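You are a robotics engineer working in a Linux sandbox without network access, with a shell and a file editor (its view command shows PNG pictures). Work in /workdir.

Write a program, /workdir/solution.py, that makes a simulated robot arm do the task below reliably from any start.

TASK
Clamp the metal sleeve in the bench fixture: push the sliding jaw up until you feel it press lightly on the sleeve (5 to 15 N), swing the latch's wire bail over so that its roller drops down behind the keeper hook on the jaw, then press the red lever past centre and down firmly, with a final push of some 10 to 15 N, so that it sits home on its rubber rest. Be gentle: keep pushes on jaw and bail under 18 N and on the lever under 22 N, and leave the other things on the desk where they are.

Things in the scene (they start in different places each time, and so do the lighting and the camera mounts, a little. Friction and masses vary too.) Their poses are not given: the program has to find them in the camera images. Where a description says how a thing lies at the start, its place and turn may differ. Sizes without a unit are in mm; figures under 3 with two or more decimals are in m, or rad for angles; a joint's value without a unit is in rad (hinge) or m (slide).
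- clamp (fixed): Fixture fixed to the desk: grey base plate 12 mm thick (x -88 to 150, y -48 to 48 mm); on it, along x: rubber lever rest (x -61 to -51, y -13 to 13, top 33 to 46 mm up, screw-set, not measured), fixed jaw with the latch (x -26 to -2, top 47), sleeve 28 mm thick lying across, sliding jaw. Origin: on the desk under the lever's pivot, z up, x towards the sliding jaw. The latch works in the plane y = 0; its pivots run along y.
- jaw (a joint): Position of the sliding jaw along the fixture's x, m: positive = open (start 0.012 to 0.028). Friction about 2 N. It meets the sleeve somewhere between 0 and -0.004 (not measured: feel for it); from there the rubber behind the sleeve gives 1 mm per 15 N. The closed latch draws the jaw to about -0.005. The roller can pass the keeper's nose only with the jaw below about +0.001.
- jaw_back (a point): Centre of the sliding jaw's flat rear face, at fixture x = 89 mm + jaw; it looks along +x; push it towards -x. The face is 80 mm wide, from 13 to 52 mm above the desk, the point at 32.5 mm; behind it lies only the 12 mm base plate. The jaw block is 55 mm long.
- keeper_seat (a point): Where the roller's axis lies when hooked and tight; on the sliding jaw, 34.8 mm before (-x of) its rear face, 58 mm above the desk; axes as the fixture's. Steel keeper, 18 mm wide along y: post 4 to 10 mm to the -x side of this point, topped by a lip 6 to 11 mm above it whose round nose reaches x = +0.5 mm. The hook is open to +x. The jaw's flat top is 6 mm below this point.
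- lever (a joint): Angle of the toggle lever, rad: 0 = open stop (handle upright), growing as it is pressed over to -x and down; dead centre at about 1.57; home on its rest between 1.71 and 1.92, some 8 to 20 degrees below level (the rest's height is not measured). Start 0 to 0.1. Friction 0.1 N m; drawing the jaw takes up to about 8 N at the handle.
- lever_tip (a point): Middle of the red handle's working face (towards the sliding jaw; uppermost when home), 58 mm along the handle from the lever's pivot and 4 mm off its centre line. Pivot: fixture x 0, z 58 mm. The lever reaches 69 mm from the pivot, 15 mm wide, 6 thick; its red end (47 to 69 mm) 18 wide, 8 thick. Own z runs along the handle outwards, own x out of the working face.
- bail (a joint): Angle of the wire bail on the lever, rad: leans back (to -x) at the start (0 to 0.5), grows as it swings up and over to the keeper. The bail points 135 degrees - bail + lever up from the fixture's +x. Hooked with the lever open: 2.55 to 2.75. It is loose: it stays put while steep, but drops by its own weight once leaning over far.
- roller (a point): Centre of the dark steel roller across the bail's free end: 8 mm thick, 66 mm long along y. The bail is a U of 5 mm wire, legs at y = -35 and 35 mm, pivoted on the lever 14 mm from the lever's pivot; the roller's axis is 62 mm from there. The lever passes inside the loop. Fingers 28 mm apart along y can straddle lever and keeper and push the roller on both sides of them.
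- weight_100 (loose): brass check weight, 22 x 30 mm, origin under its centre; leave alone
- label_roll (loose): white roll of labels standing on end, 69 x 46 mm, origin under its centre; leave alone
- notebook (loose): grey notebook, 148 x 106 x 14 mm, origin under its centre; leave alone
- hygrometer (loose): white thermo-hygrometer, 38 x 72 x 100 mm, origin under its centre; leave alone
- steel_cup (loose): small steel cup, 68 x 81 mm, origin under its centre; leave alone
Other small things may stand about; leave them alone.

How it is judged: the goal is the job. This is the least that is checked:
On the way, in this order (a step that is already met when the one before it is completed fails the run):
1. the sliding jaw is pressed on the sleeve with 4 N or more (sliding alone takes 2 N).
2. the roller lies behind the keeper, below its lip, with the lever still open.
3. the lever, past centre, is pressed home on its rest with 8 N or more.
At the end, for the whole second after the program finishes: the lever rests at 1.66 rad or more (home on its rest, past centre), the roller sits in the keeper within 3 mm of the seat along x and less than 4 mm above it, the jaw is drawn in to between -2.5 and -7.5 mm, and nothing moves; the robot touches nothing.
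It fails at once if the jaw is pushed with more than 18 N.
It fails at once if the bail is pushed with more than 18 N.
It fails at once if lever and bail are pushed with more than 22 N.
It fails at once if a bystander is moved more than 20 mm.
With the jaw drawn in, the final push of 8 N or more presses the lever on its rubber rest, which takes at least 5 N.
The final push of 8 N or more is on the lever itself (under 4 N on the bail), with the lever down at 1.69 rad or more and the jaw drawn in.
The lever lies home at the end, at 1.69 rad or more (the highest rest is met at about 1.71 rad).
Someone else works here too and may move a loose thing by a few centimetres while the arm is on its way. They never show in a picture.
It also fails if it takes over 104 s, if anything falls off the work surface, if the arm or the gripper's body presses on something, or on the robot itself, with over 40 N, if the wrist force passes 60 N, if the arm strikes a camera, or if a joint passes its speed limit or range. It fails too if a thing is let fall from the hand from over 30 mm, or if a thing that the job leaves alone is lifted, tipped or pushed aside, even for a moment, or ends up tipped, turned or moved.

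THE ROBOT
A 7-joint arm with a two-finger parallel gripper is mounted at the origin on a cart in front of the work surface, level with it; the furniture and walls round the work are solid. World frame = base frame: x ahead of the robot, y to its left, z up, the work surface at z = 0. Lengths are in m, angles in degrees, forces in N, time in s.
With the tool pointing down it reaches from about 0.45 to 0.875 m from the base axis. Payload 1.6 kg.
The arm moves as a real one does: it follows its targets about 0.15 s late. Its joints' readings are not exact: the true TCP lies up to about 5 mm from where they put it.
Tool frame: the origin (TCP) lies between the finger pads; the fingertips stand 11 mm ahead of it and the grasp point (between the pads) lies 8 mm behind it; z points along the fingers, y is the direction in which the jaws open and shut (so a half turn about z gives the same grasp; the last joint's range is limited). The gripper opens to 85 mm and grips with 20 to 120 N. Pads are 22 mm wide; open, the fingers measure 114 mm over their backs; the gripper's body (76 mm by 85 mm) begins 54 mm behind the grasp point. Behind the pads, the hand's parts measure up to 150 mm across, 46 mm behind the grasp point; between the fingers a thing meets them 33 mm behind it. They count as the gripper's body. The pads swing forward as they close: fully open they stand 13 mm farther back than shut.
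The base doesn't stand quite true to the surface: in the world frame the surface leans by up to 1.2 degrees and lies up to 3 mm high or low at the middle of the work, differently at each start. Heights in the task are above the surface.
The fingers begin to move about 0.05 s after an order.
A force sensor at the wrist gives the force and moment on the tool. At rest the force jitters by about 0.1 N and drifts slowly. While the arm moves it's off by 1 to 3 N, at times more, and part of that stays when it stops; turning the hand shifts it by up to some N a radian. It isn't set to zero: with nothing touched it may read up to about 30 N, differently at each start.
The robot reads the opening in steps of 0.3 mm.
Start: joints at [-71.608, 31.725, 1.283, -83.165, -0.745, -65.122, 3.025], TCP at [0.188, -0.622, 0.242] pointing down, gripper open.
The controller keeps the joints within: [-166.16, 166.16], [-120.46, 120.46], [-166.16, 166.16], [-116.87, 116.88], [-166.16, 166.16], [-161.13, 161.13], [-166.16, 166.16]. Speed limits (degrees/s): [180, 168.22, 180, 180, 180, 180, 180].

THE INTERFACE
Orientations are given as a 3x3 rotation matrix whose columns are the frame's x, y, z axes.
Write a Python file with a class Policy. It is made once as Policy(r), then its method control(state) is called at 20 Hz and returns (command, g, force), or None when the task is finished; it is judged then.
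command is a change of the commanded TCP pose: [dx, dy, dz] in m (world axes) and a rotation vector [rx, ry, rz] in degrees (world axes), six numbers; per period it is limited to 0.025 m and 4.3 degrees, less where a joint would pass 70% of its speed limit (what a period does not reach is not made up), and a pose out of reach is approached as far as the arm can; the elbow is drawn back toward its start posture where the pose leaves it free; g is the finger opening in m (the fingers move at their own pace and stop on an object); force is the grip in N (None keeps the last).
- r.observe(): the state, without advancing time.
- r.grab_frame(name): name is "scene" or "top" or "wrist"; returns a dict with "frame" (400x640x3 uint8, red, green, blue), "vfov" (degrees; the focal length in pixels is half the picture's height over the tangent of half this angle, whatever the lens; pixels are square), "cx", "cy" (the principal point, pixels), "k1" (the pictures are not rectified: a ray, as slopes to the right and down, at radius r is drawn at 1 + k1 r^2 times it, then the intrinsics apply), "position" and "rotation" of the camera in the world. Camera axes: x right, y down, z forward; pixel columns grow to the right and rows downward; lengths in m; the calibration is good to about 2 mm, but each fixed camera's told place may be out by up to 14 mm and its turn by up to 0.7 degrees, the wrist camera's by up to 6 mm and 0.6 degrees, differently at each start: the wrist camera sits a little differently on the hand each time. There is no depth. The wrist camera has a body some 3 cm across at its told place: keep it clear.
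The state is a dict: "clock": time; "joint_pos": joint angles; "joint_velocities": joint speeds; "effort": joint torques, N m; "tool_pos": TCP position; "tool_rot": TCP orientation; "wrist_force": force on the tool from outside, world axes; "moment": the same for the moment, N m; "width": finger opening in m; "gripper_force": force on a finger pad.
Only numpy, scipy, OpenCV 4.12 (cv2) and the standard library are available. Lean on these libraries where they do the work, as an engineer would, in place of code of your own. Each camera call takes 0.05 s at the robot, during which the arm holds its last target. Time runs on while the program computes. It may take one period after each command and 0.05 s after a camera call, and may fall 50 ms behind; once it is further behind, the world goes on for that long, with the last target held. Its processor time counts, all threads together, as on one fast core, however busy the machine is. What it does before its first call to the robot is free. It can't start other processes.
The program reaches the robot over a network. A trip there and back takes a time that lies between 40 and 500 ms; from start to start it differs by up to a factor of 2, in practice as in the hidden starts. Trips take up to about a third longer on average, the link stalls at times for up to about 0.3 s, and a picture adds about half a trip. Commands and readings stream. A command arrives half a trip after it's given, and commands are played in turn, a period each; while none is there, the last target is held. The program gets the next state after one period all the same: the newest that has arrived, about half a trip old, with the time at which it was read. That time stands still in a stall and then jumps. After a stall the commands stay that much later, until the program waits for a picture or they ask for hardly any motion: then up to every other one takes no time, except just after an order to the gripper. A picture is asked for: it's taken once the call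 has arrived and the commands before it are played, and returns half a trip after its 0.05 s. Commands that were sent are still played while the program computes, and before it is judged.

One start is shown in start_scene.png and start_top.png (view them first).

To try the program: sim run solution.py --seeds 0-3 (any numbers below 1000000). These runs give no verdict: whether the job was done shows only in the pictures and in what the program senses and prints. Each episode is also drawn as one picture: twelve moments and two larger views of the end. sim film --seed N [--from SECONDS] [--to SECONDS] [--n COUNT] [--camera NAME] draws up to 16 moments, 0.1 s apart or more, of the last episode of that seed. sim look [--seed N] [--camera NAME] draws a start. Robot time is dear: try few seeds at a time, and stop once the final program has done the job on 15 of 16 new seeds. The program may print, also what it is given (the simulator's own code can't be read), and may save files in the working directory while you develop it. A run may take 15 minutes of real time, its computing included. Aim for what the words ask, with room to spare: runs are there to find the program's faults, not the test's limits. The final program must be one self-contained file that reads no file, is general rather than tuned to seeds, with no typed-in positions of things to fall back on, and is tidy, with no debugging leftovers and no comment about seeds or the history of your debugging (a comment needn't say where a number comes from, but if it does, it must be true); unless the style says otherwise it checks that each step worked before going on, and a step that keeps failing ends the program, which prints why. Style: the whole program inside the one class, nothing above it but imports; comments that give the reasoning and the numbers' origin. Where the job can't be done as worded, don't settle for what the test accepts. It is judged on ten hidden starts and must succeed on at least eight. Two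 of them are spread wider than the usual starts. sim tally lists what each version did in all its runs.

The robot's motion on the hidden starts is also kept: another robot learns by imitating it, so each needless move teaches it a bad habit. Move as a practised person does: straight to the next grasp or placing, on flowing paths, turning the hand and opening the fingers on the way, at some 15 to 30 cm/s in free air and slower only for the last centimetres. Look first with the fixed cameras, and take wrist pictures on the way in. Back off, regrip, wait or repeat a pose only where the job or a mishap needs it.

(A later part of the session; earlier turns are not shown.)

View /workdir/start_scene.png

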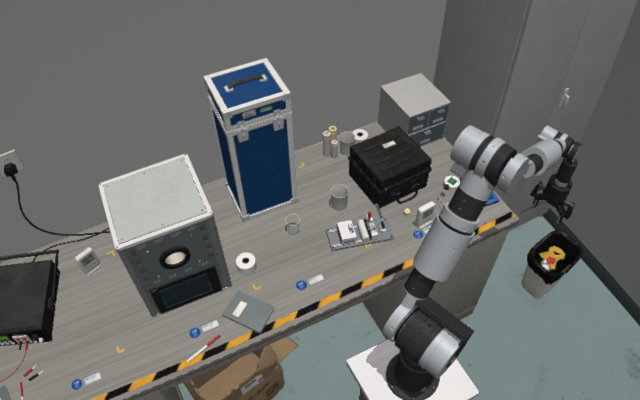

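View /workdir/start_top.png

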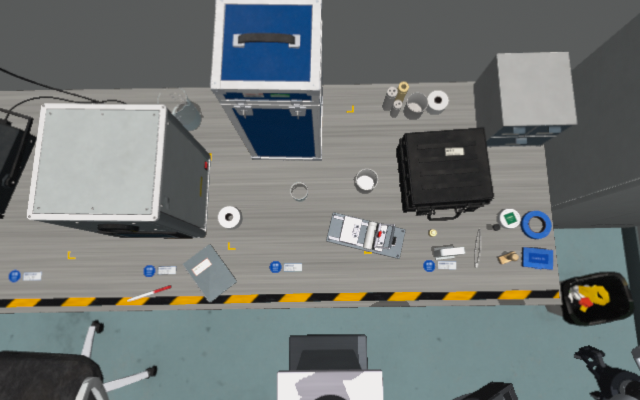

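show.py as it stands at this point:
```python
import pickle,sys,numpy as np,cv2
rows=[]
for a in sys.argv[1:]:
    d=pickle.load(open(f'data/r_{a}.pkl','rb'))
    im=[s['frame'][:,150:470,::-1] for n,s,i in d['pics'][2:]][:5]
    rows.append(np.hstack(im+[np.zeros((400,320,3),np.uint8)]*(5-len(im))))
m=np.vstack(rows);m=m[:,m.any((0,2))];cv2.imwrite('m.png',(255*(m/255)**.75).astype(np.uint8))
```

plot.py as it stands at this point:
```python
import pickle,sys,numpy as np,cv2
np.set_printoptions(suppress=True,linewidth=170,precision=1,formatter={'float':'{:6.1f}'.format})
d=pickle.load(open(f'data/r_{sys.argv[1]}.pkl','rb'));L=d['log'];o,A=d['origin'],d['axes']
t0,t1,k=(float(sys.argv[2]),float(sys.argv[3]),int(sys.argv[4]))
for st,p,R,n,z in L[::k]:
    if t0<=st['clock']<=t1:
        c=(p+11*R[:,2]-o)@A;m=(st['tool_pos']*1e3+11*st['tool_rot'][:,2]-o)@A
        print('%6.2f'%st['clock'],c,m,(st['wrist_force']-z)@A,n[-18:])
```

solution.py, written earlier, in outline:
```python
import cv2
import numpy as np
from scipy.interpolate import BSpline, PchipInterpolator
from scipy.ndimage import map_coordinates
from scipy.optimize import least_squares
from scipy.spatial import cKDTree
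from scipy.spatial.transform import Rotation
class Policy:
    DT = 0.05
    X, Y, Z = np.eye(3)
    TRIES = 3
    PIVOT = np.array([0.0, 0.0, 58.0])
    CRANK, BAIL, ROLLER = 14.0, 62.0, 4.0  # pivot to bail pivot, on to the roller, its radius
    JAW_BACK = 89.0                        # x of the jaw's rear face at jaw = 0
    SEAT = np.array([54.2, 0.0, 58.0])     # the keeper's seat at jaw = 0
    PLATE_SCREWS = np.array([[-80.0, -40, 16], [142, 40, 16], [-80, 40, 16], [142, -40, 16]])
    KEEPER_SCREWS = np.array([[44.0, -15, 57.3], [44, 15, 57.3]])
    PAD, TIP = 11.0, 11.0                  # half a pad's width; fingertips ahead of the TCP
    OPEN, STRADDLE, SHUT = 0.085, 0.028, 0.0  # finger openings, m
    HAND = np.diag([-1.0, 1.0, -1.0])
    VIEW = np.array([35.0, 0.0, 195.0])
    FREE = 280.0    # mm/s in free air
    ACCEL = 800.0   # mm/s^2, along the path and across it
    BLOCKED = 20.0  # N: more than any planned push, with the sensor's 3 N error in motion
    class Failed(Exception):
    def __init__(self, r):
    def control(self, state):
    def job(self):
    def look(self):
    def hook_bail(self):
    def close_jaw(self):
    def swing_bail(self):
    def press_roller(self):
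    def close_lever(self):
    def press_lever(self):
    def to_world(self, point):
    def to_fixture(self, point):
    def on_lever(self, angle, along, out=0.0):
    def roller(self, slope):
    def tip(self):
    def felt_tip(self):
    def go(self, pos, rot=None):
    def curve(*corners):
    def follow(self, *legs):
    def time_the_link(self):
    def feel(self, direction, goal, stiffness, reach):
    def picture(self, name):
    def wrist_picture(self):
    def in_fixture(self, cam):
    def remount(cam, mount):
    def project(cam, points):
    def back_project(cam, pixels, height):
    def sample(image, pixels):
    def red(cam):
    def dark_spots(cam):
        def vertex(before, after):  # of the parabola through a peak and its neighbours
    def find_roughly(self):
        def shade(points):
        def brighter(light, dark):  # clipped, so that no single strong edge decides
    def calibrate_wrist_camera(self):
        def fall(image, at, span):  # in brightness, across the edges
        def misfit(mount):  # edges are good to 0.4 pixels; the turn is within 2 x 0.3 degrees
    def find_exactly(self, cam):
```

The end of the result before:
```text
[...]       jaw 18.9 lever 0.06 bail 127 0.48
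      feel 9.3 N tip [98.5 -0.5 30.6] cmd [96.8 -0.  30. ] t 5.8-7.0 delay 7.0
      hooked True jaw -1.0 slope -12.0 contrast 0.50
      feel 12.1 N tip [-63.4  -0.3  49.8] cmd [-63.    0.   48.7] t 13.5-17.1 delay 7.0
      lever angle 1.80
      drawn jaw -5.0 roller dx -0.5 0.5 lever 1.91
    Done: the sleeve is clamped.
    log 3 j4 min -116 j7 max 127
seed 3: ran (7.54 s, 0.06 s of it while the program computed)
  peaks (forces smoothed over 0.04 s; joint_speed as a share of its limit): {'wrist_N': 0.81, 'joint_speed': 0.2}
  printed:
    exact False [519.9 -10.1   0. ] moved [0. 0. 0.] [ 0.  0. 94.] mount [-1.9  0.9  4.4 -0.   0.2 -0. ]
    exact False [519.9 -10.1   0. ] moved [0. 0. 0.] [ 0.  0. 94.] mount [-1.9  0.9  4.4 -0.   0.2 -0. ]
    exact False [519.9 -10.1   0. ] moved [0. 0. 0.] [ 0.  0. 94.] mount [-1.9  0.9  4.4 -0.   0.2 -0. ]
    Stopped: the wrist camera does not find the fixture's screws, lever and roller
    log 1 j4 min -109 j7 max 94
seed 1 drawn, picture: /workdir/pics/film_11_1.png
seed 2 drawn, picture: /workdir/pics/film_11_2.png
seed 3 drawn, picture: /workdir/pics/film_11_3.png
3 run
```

```bash
cd /workdir; python3 show.py 1 2 3; python3 plot.py 3 4.5 18 2
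```

View /workdir/m.png

```text
  4.50 [  94.0   -3.1  144.7] [  46.1   -7.6  197.4] [   0.2    1.6    1.4] l/close_jaw/follow
  4.60 [ 107.8   -1.9  120.5] [  55.7   -7.0  189.3] [  -0.4   -0.0    1.1] l/close_jaw/follow
  4.70 [ 118.3   -1.1   94.7] [  70.3   -5.9  174.9] [  -0.7    0.0    1.7] l/close_jaw/follow
  4.80 [ 125.0   -0.4   68.2] [  86.8   -4.3  154.9] [   1.3    0.1   -0.2] l/close_jaw/follow
  4.90 [ 126.9   -0.1   47.1] [ 101.8   -3.0  131.6] [  -0.0    0.4   -0.0] l/close_jaw/follow
  5.00 [ 125.2   -0.0   33.9] [ 114.2   -2.5  106.8] [  -0.3    1.0   -2.5] l/close_jaw/follow
  5.10 [ 121.7    0.0   30.0] [ 122.9   -1.8   80.8] [   0.1   -1.1   -1.8] l/close_jaw/follow
  5.20 [ 118.2    0.0   30.0] [ 126.5   -0.5   56.9] [   0.5    0.0   -2.2] l/close_jaw/follow
  5.30 [ 114.7   -0.0   30.0] [ 126.3    0.3   40.1] [   0.7    0.8   -1.7] l/close_jaw/follow
  5.40 [ 111.2    0.0   30.0] [ 123.9    0.9   32.0] [   0.9    1.0   -0.7] l/close_jaw/follow
  5.50 [ 107.7    0.0   30.0] [ 120.9    0.6   30.6] [  -0.1    1.1   -0.2] l/close_jaw/follow
  5.60 [ 104.2   -0.0   30.0] [ 117.8    0.3   30.6] [   3.0    1.7   -1.9] l/close_jaw/follow
  5.70 [ 101.5   -0.0   30.0] [ 114.0    0.1   30.7] [   2.7    1.3   -1.7] l/close_jaw/follow
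  5.80 [ 100.8    0.0   30.0] [ 109.9    0.0   30.7] [   2.6    1.9   -1.1] lose_jaw/feel/feel
  5.90 [ 100.0   -0.0   30.0] [ 106.0   -0.1   30.6] [   2.2    2.2   -0.1] lose_jaw/feel/feel
  6.00 [  99.4   -0.0   30.0] [ 102.7   -0.1   30.6] [   2.0    2.5   -0.3] lose_jaw/feel/feel
  6.10 [  99.1   -0.0   30.0] [ 100.9   -0.3   30.6] [   2.4    2.4   -0.1] lose_jaw/feel/feel
  6.20 [  98.4    0.0   30.0] [ 100.1   -0.4   30.5] [   2.6    1.9    0.5] lose_jaw/feel/feel
  6.30 [  97.6   -0.0   30.0] [  99.3   -0.4   30.5] [   2.1    1.6    0.5] lose_jaw/feel/feel
  6.40 [  97.5   -0.0   30.0] [  98.9   -0.5   30.5] [   3.6    3.0    0.8] lose_jaw/feel/feel
  6.50 [  97.5   -0.0   30.0] [  98.8   -0.5   30.5] [   5.4    3.9    1.7] lose_jaw/feel/feel
  6.60 [  97.1   -0.0   30.0] [  98.6   -0.5   30.5] [   6.9    4.6    1.5] lose_jaw/feel/feel
  6.70 [  96.9   -0.0   30.0] [  98.6   -0.5   30.5] [   8.2    4.5    0.9] lose_jaw/feel/feel
  6.80 [  96.9   -0.0   30.0] [  98.5   -0.5   30.6] [   8.5    3.8   -1.2] lose_jaw/feel/feel
  6.90 [  96.9   -0.0   30.0] [  98.5   -0.5   30.6] [   9.0    3.8   -3.0] lose_jaw/feel/feel
  7.00 [  98.0   -0.0   30.1] [  98.5   -0.5   30.6] [   9.5    3.5   -4.7] /swing_bail/follow
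  7.10 [ 103.5   -0.0   34.1] [  98.4   -0.5   30.7] [   9.6    3.0   -6.6] /swing_bail/follow
  7.20 [ 106.2   -0.0   47.6] [  98.4   -0.4   30.7] [   9.7    2.3   -8.8] /swing_bail/follow
  7.30 [ 102.1   -0.0   69.0] [  98.5   -0.4   30.8] [   6.2    1.5   -5.6] /swing_bail/follow
  7.40 [  89.8   -0.0   92.4] [  99.1   -0.2   32.4] [   0.1    0.5   -0.8] /swing_bail/follow
  7.50 [  70.6   -0.0  112.3] [ 101.3    0.1   40.4] [   0.6   -0.2   -1.2] /swing_bail/follow
  7.60 [  47.5   -0.0  128.0] [ 101.6    0.3   57.3] [   0.2   -0.6    0.1] /swing_bail/follow
  7.70 [  22.6   -0.0  140.4] [  95.5    0.0   80.0] [   1.5    0.5   -0.4] /swing_bail/follow
  7.80 [  -3.7   -0.0  149.9] [  81.4   -1.3  102.4] [   0.4    1.1    1.3] /swing_bail/follow
  7.90 [ -29.8   -0.0  155.0] [  60.6   -1.7  120.8] [  -1.5    1.7    0.6] /swing_bail/follow
  8.00 [ -49.0    0.0  153.2] [  36.8   -1.9  135.2] [   0.5    0.7    1.5] /swing_bail/follow
  8.10 [ -60.5    0.0  145.5] [  11.2   -2.0  146.4] [   0.5   -0.9    2.5] /swing_bail/follow
  8.20 [ -66.8    0.0  131.0] [ -14.9   -2.1  153.9] [  -0.6    0.1    1.0] /swing_bail/follow
  8.30 [ -66.2    0.0  115.4] [ -37.6   -1.8  156.0] [  -0.0    1.1    0.7] /swing_bail/follow
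  8.40 [ -60.8   -0.0  108.8] [ -53.1   -1.8  152.1] [  -0.1   -0.1    0.5] /swing_bail/follow
  8.50 [ -54.9    0.0  110.5] [ -62.5   -2.2  141.9] [  -1.3   -0.3    0.2] /swing_bail/follow
  8.60 [ -48.6    0.0  115.3] [ -66.8   -1.9  127.1] [  -0.4   -0.4   -1.1] /swing_bail/follow
  8.70 [ -41.7   -0.0  119.3] [ -64.6   -0.7  114.9] [  -0.2   -0.0   -1.1] /swing_bail/follow
  8.80 [ -34.4    0.0  122.5] [ -58.7    0.9  110.5] [  -0.1    0.6   -0.3] /swing_bail/follow
  8.90 [ -26.8    0.0  124.9] [ -52.2    0.4  113.1] [  -0.0    0.3   -0.0] /swing_bail/follow
  9.00 [ -19.0   -0.0  126.3] [ -45.6    0.2  117.7] [  -1.0    2.1    0.3] /swing_bail/follow
  9.10 [ -11.0    0.0  126.7] [ -38.3   -0.3  121.7] [  -0.8    1.0    0.4] /swing_bail/follow
  9.20 [  -3.1   -0.0  126.4] [ -31.0   -0.4  124.4] [   0.2    0.4   -0.6] /swing_bail/follow
  9.30 [   4.9    0.0  125.4] [ -23.8   -0.6  126.5] [  -0.3    0.2   -0.2] /swing_bail/follow
  9.40 [  12.6   -0.0  123.5] [ -16.1   -0.8  127.8] [   0.1    0.7    0.6] /swing_bail/follow
  9.50 [  20.0   -0.0  120.6] [  -7.8   -0.8  127.7] [  -0.7    0.1   -0.3] /swing_bail/follow
  9.60 [  27.5   -0.0  117.7] [   0.2   -0.6  126.6] [  -0.9   -0.6   -0.6] /swing_bail/follow
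  9.70 [  34.9    0.0  114.7] [   8.0   -0.4  124.9] [  -0.5   -0.7    0.1] /swing_bail/follow
  9.80 [  41.7    0.0  110.7] [  15.3    0.1  122.5] [  -0.6    0.1   -0.4] /swing_bail/follow
  9.90 [  47.8    0.0  105.6] [  22.6   -0.0  119.5] [  -0.5    0.3   -0.3] /swing_bail/follow
 10.00 [  53.5    0.0   99.9] [  30.1   -0.2  116.6] [   0.2    1.1    0.9] /swing_bail/follow
 10.10 [  58.6    0.0   93.9] [  37.5   -0.3  113.2] [  -0.1   -0.2   -0.1] /swing_bail/follow
 10.20 [  63.3    0.0   87.4] [  44.0   -0.3  108.6] [  -0.6    0.6    0.2] /swing_bail/follow
 10.30 [  67.3    0.0   80.5] [  49.9   -0.3  103.2] [  -0.0   -0.3   -0.5] /swing_bail/follow
 10.40 [  69.2    0.0   77.0] [  55.3   -0.3   97.3] [   0.0    0.9   -0.1] /swing_bail/follow
 10.50 [  69.2    0.0   77.0] [  60.3   -0.3   91.1] [   0.2    0.6    0.4] bail/wrist_picture
 10.60 [  68.8    0.0   77.9] [  64.6   -0.2   84.5] [   0.7   -0.1   -0.1] press_lever/follow
 10.98 [  65.5    0.0   85.2] [  68.5   -0.3   77.4] [   0.3   -0.3   -0.0] press_lever/follow
 11.08 [  57.1   -0.0   98.8] [  68.5   -0.3   77.4] [   0.2   -0.3    0.0] press_lever/follow
 11.18 [  42.4    0.0  112.3] [  68.6   -0.4   77.6] [   0.3   -0.6   -0.3] press_lever/follow
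 11.28 [  26.4   -0.0  117.7] [  68.1    1.0   81.2] [   1.3    0.9   -0.2] press_lever/follow
 11.38 [  16.5    0.0  117.9] [  63.0    0.8   91.8] [   0.0   -0.5   -1.0] press_lever/follow
 11.48 [  11.0    0.0  118.1] [  51.2   -0.8  106.2] [   1.1    0.2    0.5] press_lever/follow
 11.58 [   5.5    0.0  117.9] [  35.6   -1.5  116.3] [   0.1   -0.9   -0.3] press_lever/follow
 11.68 [   0.1    0.0  117.1] [  22.1   -1.3  119.3] [  -0.3    0.1   -0.0] press_lever/follow
 11.78 [  -5.3   -0.0  115.9] [  13.6   -0.4  118.8] [   0.2   -0.2    0.7] press_lever/follow
 11.88 [ -10.5    0.0  114.2] [   8.1   -0.2  118.0] [   1.9   -0.1    2.2] press_lever/follow
 11.98 [ -15.5   -0.0  112.0] [   3.0   -0.2  117.5] [   2.6    0.3    1.6] press_lever/follow
 12.08 [ -20.3   -0.0  109.3] [  -2.5   -0.2  116.6] [   3.2   -0.7   -1.1] press_lever/follow
 12.18 [ -24.9   -0.0  106.2] [  -7.8   -0.2  115.3] [   3.1   -1.1   -0.7] press_lever/follow
 12.28 [ -29.1   -0.0  102.8] [ -13.0   -0.2  113.9] [   2.3   -0.2   -0.1] press_lever/follow
 12.38 [ -33.1    0.0   98.9] [ -18.0   -0.3  111.8] [   2.7    0.3   -0.0] press_lever/follow
 12.48 [ -37.5    0.0   95.6] [ -22.7   -0.4  108.7] [   1.9   -0.4    1.0] press_lever/follow
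 12.58 [ -41.7    0.0   92.1] [ -27.2   -0.4  105.3] [   2.2    0.1    2.0] press_lever/follow
 12.68 [ -45.5   -0.0   88.2] [ -31.2   -0.5  101.6] [   3.2    0.5    3.9] press_lever/follow
 12.78 [ -49.0   -0.0   84.0] [ -34.8   -0.5   97.9] [   7.2   -0.2    1.5] press_lever/follow
 12.88 [ -52.2   -0.0   79.5] [ -38.4   -0.5   94.3] [   7.7    0.1    1.9] press_lever/follow
 12.98 [ -54.9   -0.0   74.7] [ -42.5   -0.6   90.7] [   5.9   -0.6    2.1] press_lever/follow
 13.08 [ -57.3    0.0   69.7] [ -46.4   -0.6   86.7] [   5.9   -0.2    2.3] press_lever/follow
 13.18 [ -59.2   -0.0   64.6] [ -50.0   -0.6   82.4] [   4.7   -0.7    2.0] press_lever/follow
 13.28 [ -60.6   -0.0   60.9] [ -53.5   -0.5   77.7] [   4.9   -0.5    2.4] press_lever/follow
 13.38 [ -61.9    0.0   58.2] [ -56.6   -0.3   72.8] [   2.6   -0.7    1.6] press_lever/follow
 13.48 [ -63.0    0.0   56.0] [ -59.0   -0.1   67.6] [   2.2   -0.4    1.8] press_lever/follow
 13.58 [ -63.0    0.0   55.8] [ -61.0    0.1   63.0] [   1.1   -0.2    0.7] ss_lever/feel/feel
 13.68 [ -63.0    0.0   55.5] [ -62.4    0.1   59.8] [   1.1   -0.5    0.6] ss_lever/feel/feel
 13.78 [ -63.0    0.0   55.3] [ -63.6    0.0   57.5] [   0.5   -0.4    0.1] ss_lever/feel/feel
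 13.88 [ -63.0    0.0   55.0] [ -64.0   -0.0   56.4] [   0.6   -0.2    0.0] ss_lever/feel/feel
 13.98 [ -63.0    0.0   54.8] [ -64.0   -0.2   56.1] [   0.5   -0.2   -0.0] ss_lever/feel/feel
 14.08 [ -63.0   -0.0   54.5] [ -63.9   -0.3   56.0] [   0.5   -0.2   -0.0] ss_lever/feel/feel
 14.18 [ -63.0    0.0   54.3] [ -63.9   -0.3   55.7] [   0.6   -0.3   -0.0] ss_lever/feel/feel
 14.28 [ -63.0    0.0   54.0] [ -63.9   -0.3   55.4] [   0.5   -0.3   -0.1] ss_lever/feel/feel
 14.38 [ -63.0    0.0   53.8] [ -63.8   -0.3   55.1] [   0.5   -0.3   -0.0] ss_lever/feel/feel
 14.48 [ -63.0    0.0   53.5] [ -63.6   -0.2   54.8] [   0.5   -0.1    0.1] ss_lever/feel/feel
 14.58 [ -63.0    0.0   53.3] [ -63.5   -0.2   54.6] [   0.7   -0.0    0.0] ss_lever/feel/feel
 14.68 [ -63.0    0.0   53.1] [ -63.5   -0.2   54.3] [   0.6   -0.3    0.1] ss_lever/feel/feel
 14.78 [ -63.0   -0.0   52.8] [ -63.4   -0.2   54.1] [   0.6   -0.1   -0.1] ss_lever/feel/feel
 14.88 [ -63.0    0.0   52.6] [ -63.4   -0.2   53.8] [   0.5   -0.1   -0.1] ss_lever/feel/feel
 14.98 [ -63.0    0.0   52.3] [ -63.4   -0.2   53.6] [   0.5   -0.0    0.1] ss_lever/feel/feel
 15.08 [ -63.0   -0.0   52.1] [ -63.4   -0.3   53.4] [   0.6    0.1    0.1] ss_lever/feel/feel
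 15.18 [ -63.0    0.0   51.8] [ -63.4   -0.3   53.1] [   0.7    0.1    0.0] ss_lever/feel/feel
 15.28 [ -63.0    0.0   51.6] [ -63.4   -0.3   52.9] [   0.6    0.1    0.2] ss_lever/feel/feel
 15.38 [ -63.0    0.0   51.4] [ -63.4   -0.3   52.6] [   0.8    0.0    0.1] ss_lever/feel/feel
 15.48 [ -63.0   -0.0   51.1] [ -63.4   -0.3   52.4] [   0.5   -0.1    0.6] ss_lever/feel/feel
 15.58 [ -63.0    0.0   50.9] [ -63.4   -0.3   52.2] [   0.7   -0.0    0.3] ss_lever/feel/feel
 15.68 [ -63.0   -0.0   50.6] [ -63.4   -0.4   51.9] [   0.7   -0.2    0.3] ss_lever/feel/feel
 15.78 [ -63.0    0.0   50.4] [ -63.4   -0.4   51.7] [   0.7   -0.1    0.4] ss_lever/feel/feel
 15.88 [ -63.0    0.0   50.2] [ -63.4   -0.2   51.4] [   0.8   -0.1    0.2] ss_lever/feel/feel
 15.98 [ -63.0    0.0   49.9] [ -63.4   -0.2   51.2] [   0.7   -0.1    0.2] ss_lever/feel/feel
 16.08 [ -63.0   -0.0   49.7] [ -63.4   -0.2   50.9] [   0.7    0.2    0.4] ss_lever/feel/feel
 16.18 [ -63.0    0.0   49.4] [ -63.4   -0.2   50.7] [   0.5   -0.1    0.2] ss_lever/feel/feel
 16.28 [ -63.0    0.0   49.2] [ -63.4   -0.2   50.5] [   0.6   -0.3    0.0] ss_lever/feel/feel
 16.38 [ -63.0    0.0   49.0] [ -63.4   -0.3   50.2] [   0.5   -0.1    0.5] ss_lever/feel/feel
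 16.48 [ -63.0    0.0   48.9] [ -63.4   -0.3   50.1] [   0.9    0.2    3.9] ss_lever/feel/feel
 16.58 [ -63.0    0.0   48.9] [ -63.4   -0.3   50.0] [   1.0    0.7    6.7] ss_lever/feel/feel
 16.68 [ -63.0    0.0   48.8] [ -63.4   -0.3   49.9] [   1.1    1.1    9.2] ss_lever/feel/feel
 16.78 [ -63.0   -0.0   48.8] [ -63.4   -0.3   49.9] [   1.0    1.2   10.0] ss_lever/feel/feel
 16.88 [ -63.0   -0.0   48.8] [ -63.4   -0.3   49.9] [   1.0    1.3   10.6] ss_lever/feel/feel
 16.98 [ -63.0   -0.0   48.8] [ -63.4   -0.3   49.9] [   1.2    1.4   11.2] ss_lever/feel/feel
 17.08 [ -63.0    0.0   48.7] [ -63.4   -0.3   49.8] [   1.4    1.6   12.3] ss_lever/feel/feel
 17.18 [ -62.9    0.0   52.6] [ -63.4   -0.3   49.8] [   1.1    1.7   12.2] close_lever/follow
 17.28 [ -61.1   -0.0   64.1] [ -63.4   -0.3   49.8] [   1.0    1.6   12.3] close_lever/follow
 17.38 [ -53.2    0.0   81.8] [ -63.4   -0.3   49.9] [   1.4    1.7   12.0] close_lever/follow
 17.48 [ -36.3    0.0  100.0] [ -63.5    0.3   50.6] [   0.3   -0.4   -1.1] close_lever/follow
 17.58 [ -13.0    0.0  114.8] [ -63.0    2.0   57.2] [   0.3   -0.8   -0.5] close_lever/follow
 17.68 [  11.4    0.0  125.1] [ -58.1    0.9   72.0] [  -0.9    0.1   -0.9] close_lever/follow
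 17.78 [  29.9   -0.0  131.0] [ -45.7   -0.0   90.1] [  -0.5    0.7   -0.9] close_lever/follow
 17.88 [  41.2   -0.0  134.1] [ -25.8   -0.7  106.8] [  -0.2   -0.2    0.1] close_lever/follow
 17.98 [  45.0   -0.0  135.0] [  -2.3   -0.8  119.6] [   1.0    0.4    1.3] close_lever/follow
```

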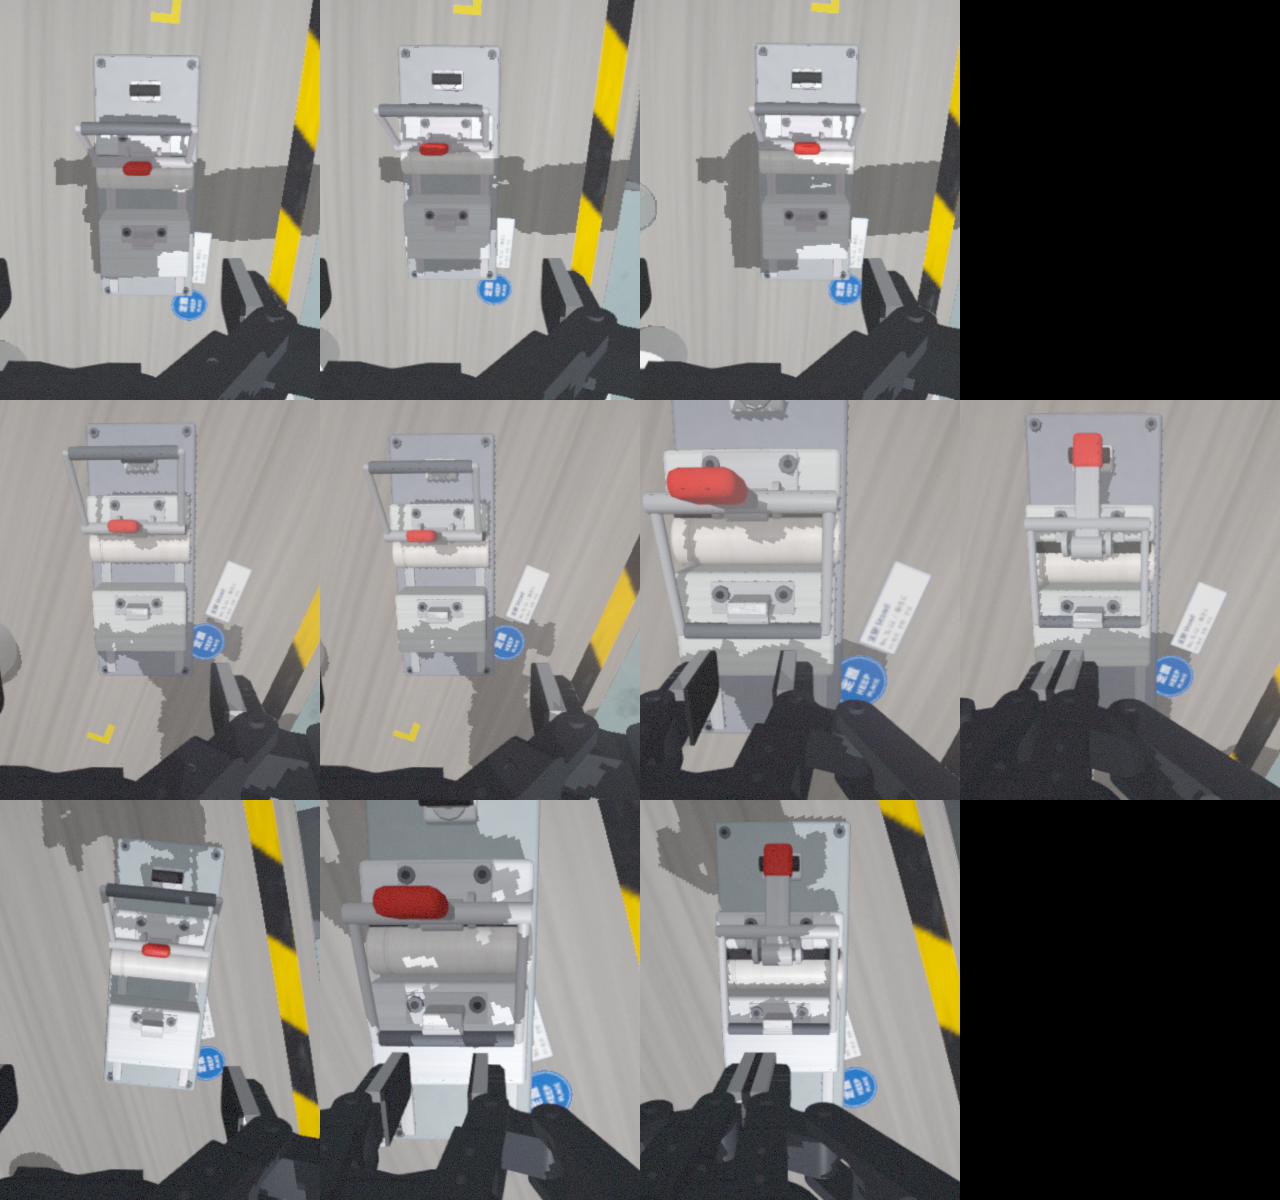

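```bash
cd /workdir; cat > replay.py <<'E'
import pickle,numpy as np,cv2,sys
import solution
from solution import Policy
np.set_printoptions(suppress=True,linewidth=170,precision=2)
class R:
    def grab_frame(s,n): s.i+=1; return s.d['pics'][s.i][1]
    def observe(s): return {'wrist_force':0}
def load(a,k=2):
    r=R();r.d=pickle.load(open(f'data/r_{a}.pkl','rb'));r.i=-1;p=Policy(r);st=r.d['log'][0][0];p.pos=st['tool_pos']*1e3;p.rot=st['tool_rot']
    p.find_roughly();p.calibrate_wrist_camera();r.i=k-1
    return p,p.remount(p.picture('wrist'),p.mount)
if __name__=='__main__':
    ims=[]
    for a,k in ((1,2),(1,3),(2,2),(3,2)):
        p,cam=load(a,k);spot,spots=p.dark_spots(cam)
        im=cv2.resize(cam['frame'][:,:,::-1],None,fx=4,fy=4,interpolation=cv2.INTER_CUBIC)
        for s in spots: cv2.circle(im,tuple((s*4+1.5).round().astype(int)),1,(0,255,0),-1)
        ims.append(im[60:1250,880:1440])
        ls=solution.least_squares
        def spy(*a,**k):
            r=ls(*a,**k);print('  ',r.x,r.fun,k['args'][0].round(1).tolist());return r
        solution.least_squares=spy;print(p.find_exactly(cam));solution.least_squares=ls
    cv2.imwrite('m.png',np.hstack(ims[:3]))
E
python3 replay.py
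```

View /workdir/m.png

```text
   [519.47   2.16 -11.66  -1.6   -1.    93.31   0.  ] [ 0.45  5.59 -2.7  -0.83  2.02 -5.73 -0.1   0.95 -2.   -1.25] [[250.4, 61.5], [335.2, 290.8], [340.1, 65.8], [257.5, 290.2]]
   [519.42   2.16 -11.48  -1.23  -0.93  93.3   19.54] [ 0.2   5.67 -2.9  -0.25  1.98 -5.92 -0.23  0.53  1.19  0.04 -0.64 -0.07 -1.54 -1.16] [[250.4, 61.5], [335.2, 290.8], [340.1, 65.8], [257.5, 290.2], [275.9, 232.3], [311.0, 232.7]]
False
   [519.38   2.21 -11.    -1.66  -0.47  93.22   0.  ] [ 0.14  4.1  -2.64 -0.52  1.7  -4.31  0.56  0.75 -2.08 -0.59] [[234.7, 52.3], [319.2, 274.8], [321.2, 55.4], [243.8, 274.2]]
   [519.3    2.22 -10.84  -1.2   -0.39  93.21  18.73] [-0.    4.23 -2.95  0.1   1.58 -4.51  0.48  0.23  0.53  0.4   0.06 -0.42 -1.5  -0.49] [[234.7, 52.3], [319.2, 274.8], [321.2, 55.4], [243.8, 274.2], [258.9, 215.2], [292.4, 215.7]]
False
   [558.99  75.99  -3.13   1.08  -0.35 110.3    0.  ] [-0.2  -0.27  0.04 -0.5   0.19  0.36 -0.05  0.4   1.35 -0.44] [[242.9, 31.5], [334.4, 270.7], [336.4, 30.3], [254.8, 269.9]]
   [558.95  75.98  -3.06   1.41  -0.32 110.29  17.12] [-0.25 -0.11 -0.22 -0.01  0.05  0.12 -0.14  0.02  0.44  0.18  0.05 -0.2   1.76 -0.4 ] [[242.9, 31.5], [334.4, 270.7], [336.4, 30.3], [254.8, 269.9], [269.5, 203.2], [305.7, 203.5]]
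False
   [477.33  28.39  -5.39   0.04   0.01  70.6    0.  ] [ 0.27 -0.47 -1.05  0.16 -0.34  0.03  1.12  0.33  0.06  0.02] [[274.5, 45.8], [338.1, 284.5], [365.9, 55.1], [260.0, 277.1]]
   [477.3   28.4   -5.25   0.46   0.05  70.6   18.93] [-0.02 -0.38 -1.32  0.81 -0.46 -0.27  0.96 -0.1   1.76 -0.41 -0.99  0.44  0.58  0.06] [[274.5, 45.8], [338.1, 284.5], [365.9, 55.1], [260.0, 277.1], [285.0, 218.9], [320.7, 222.1]]
True
```

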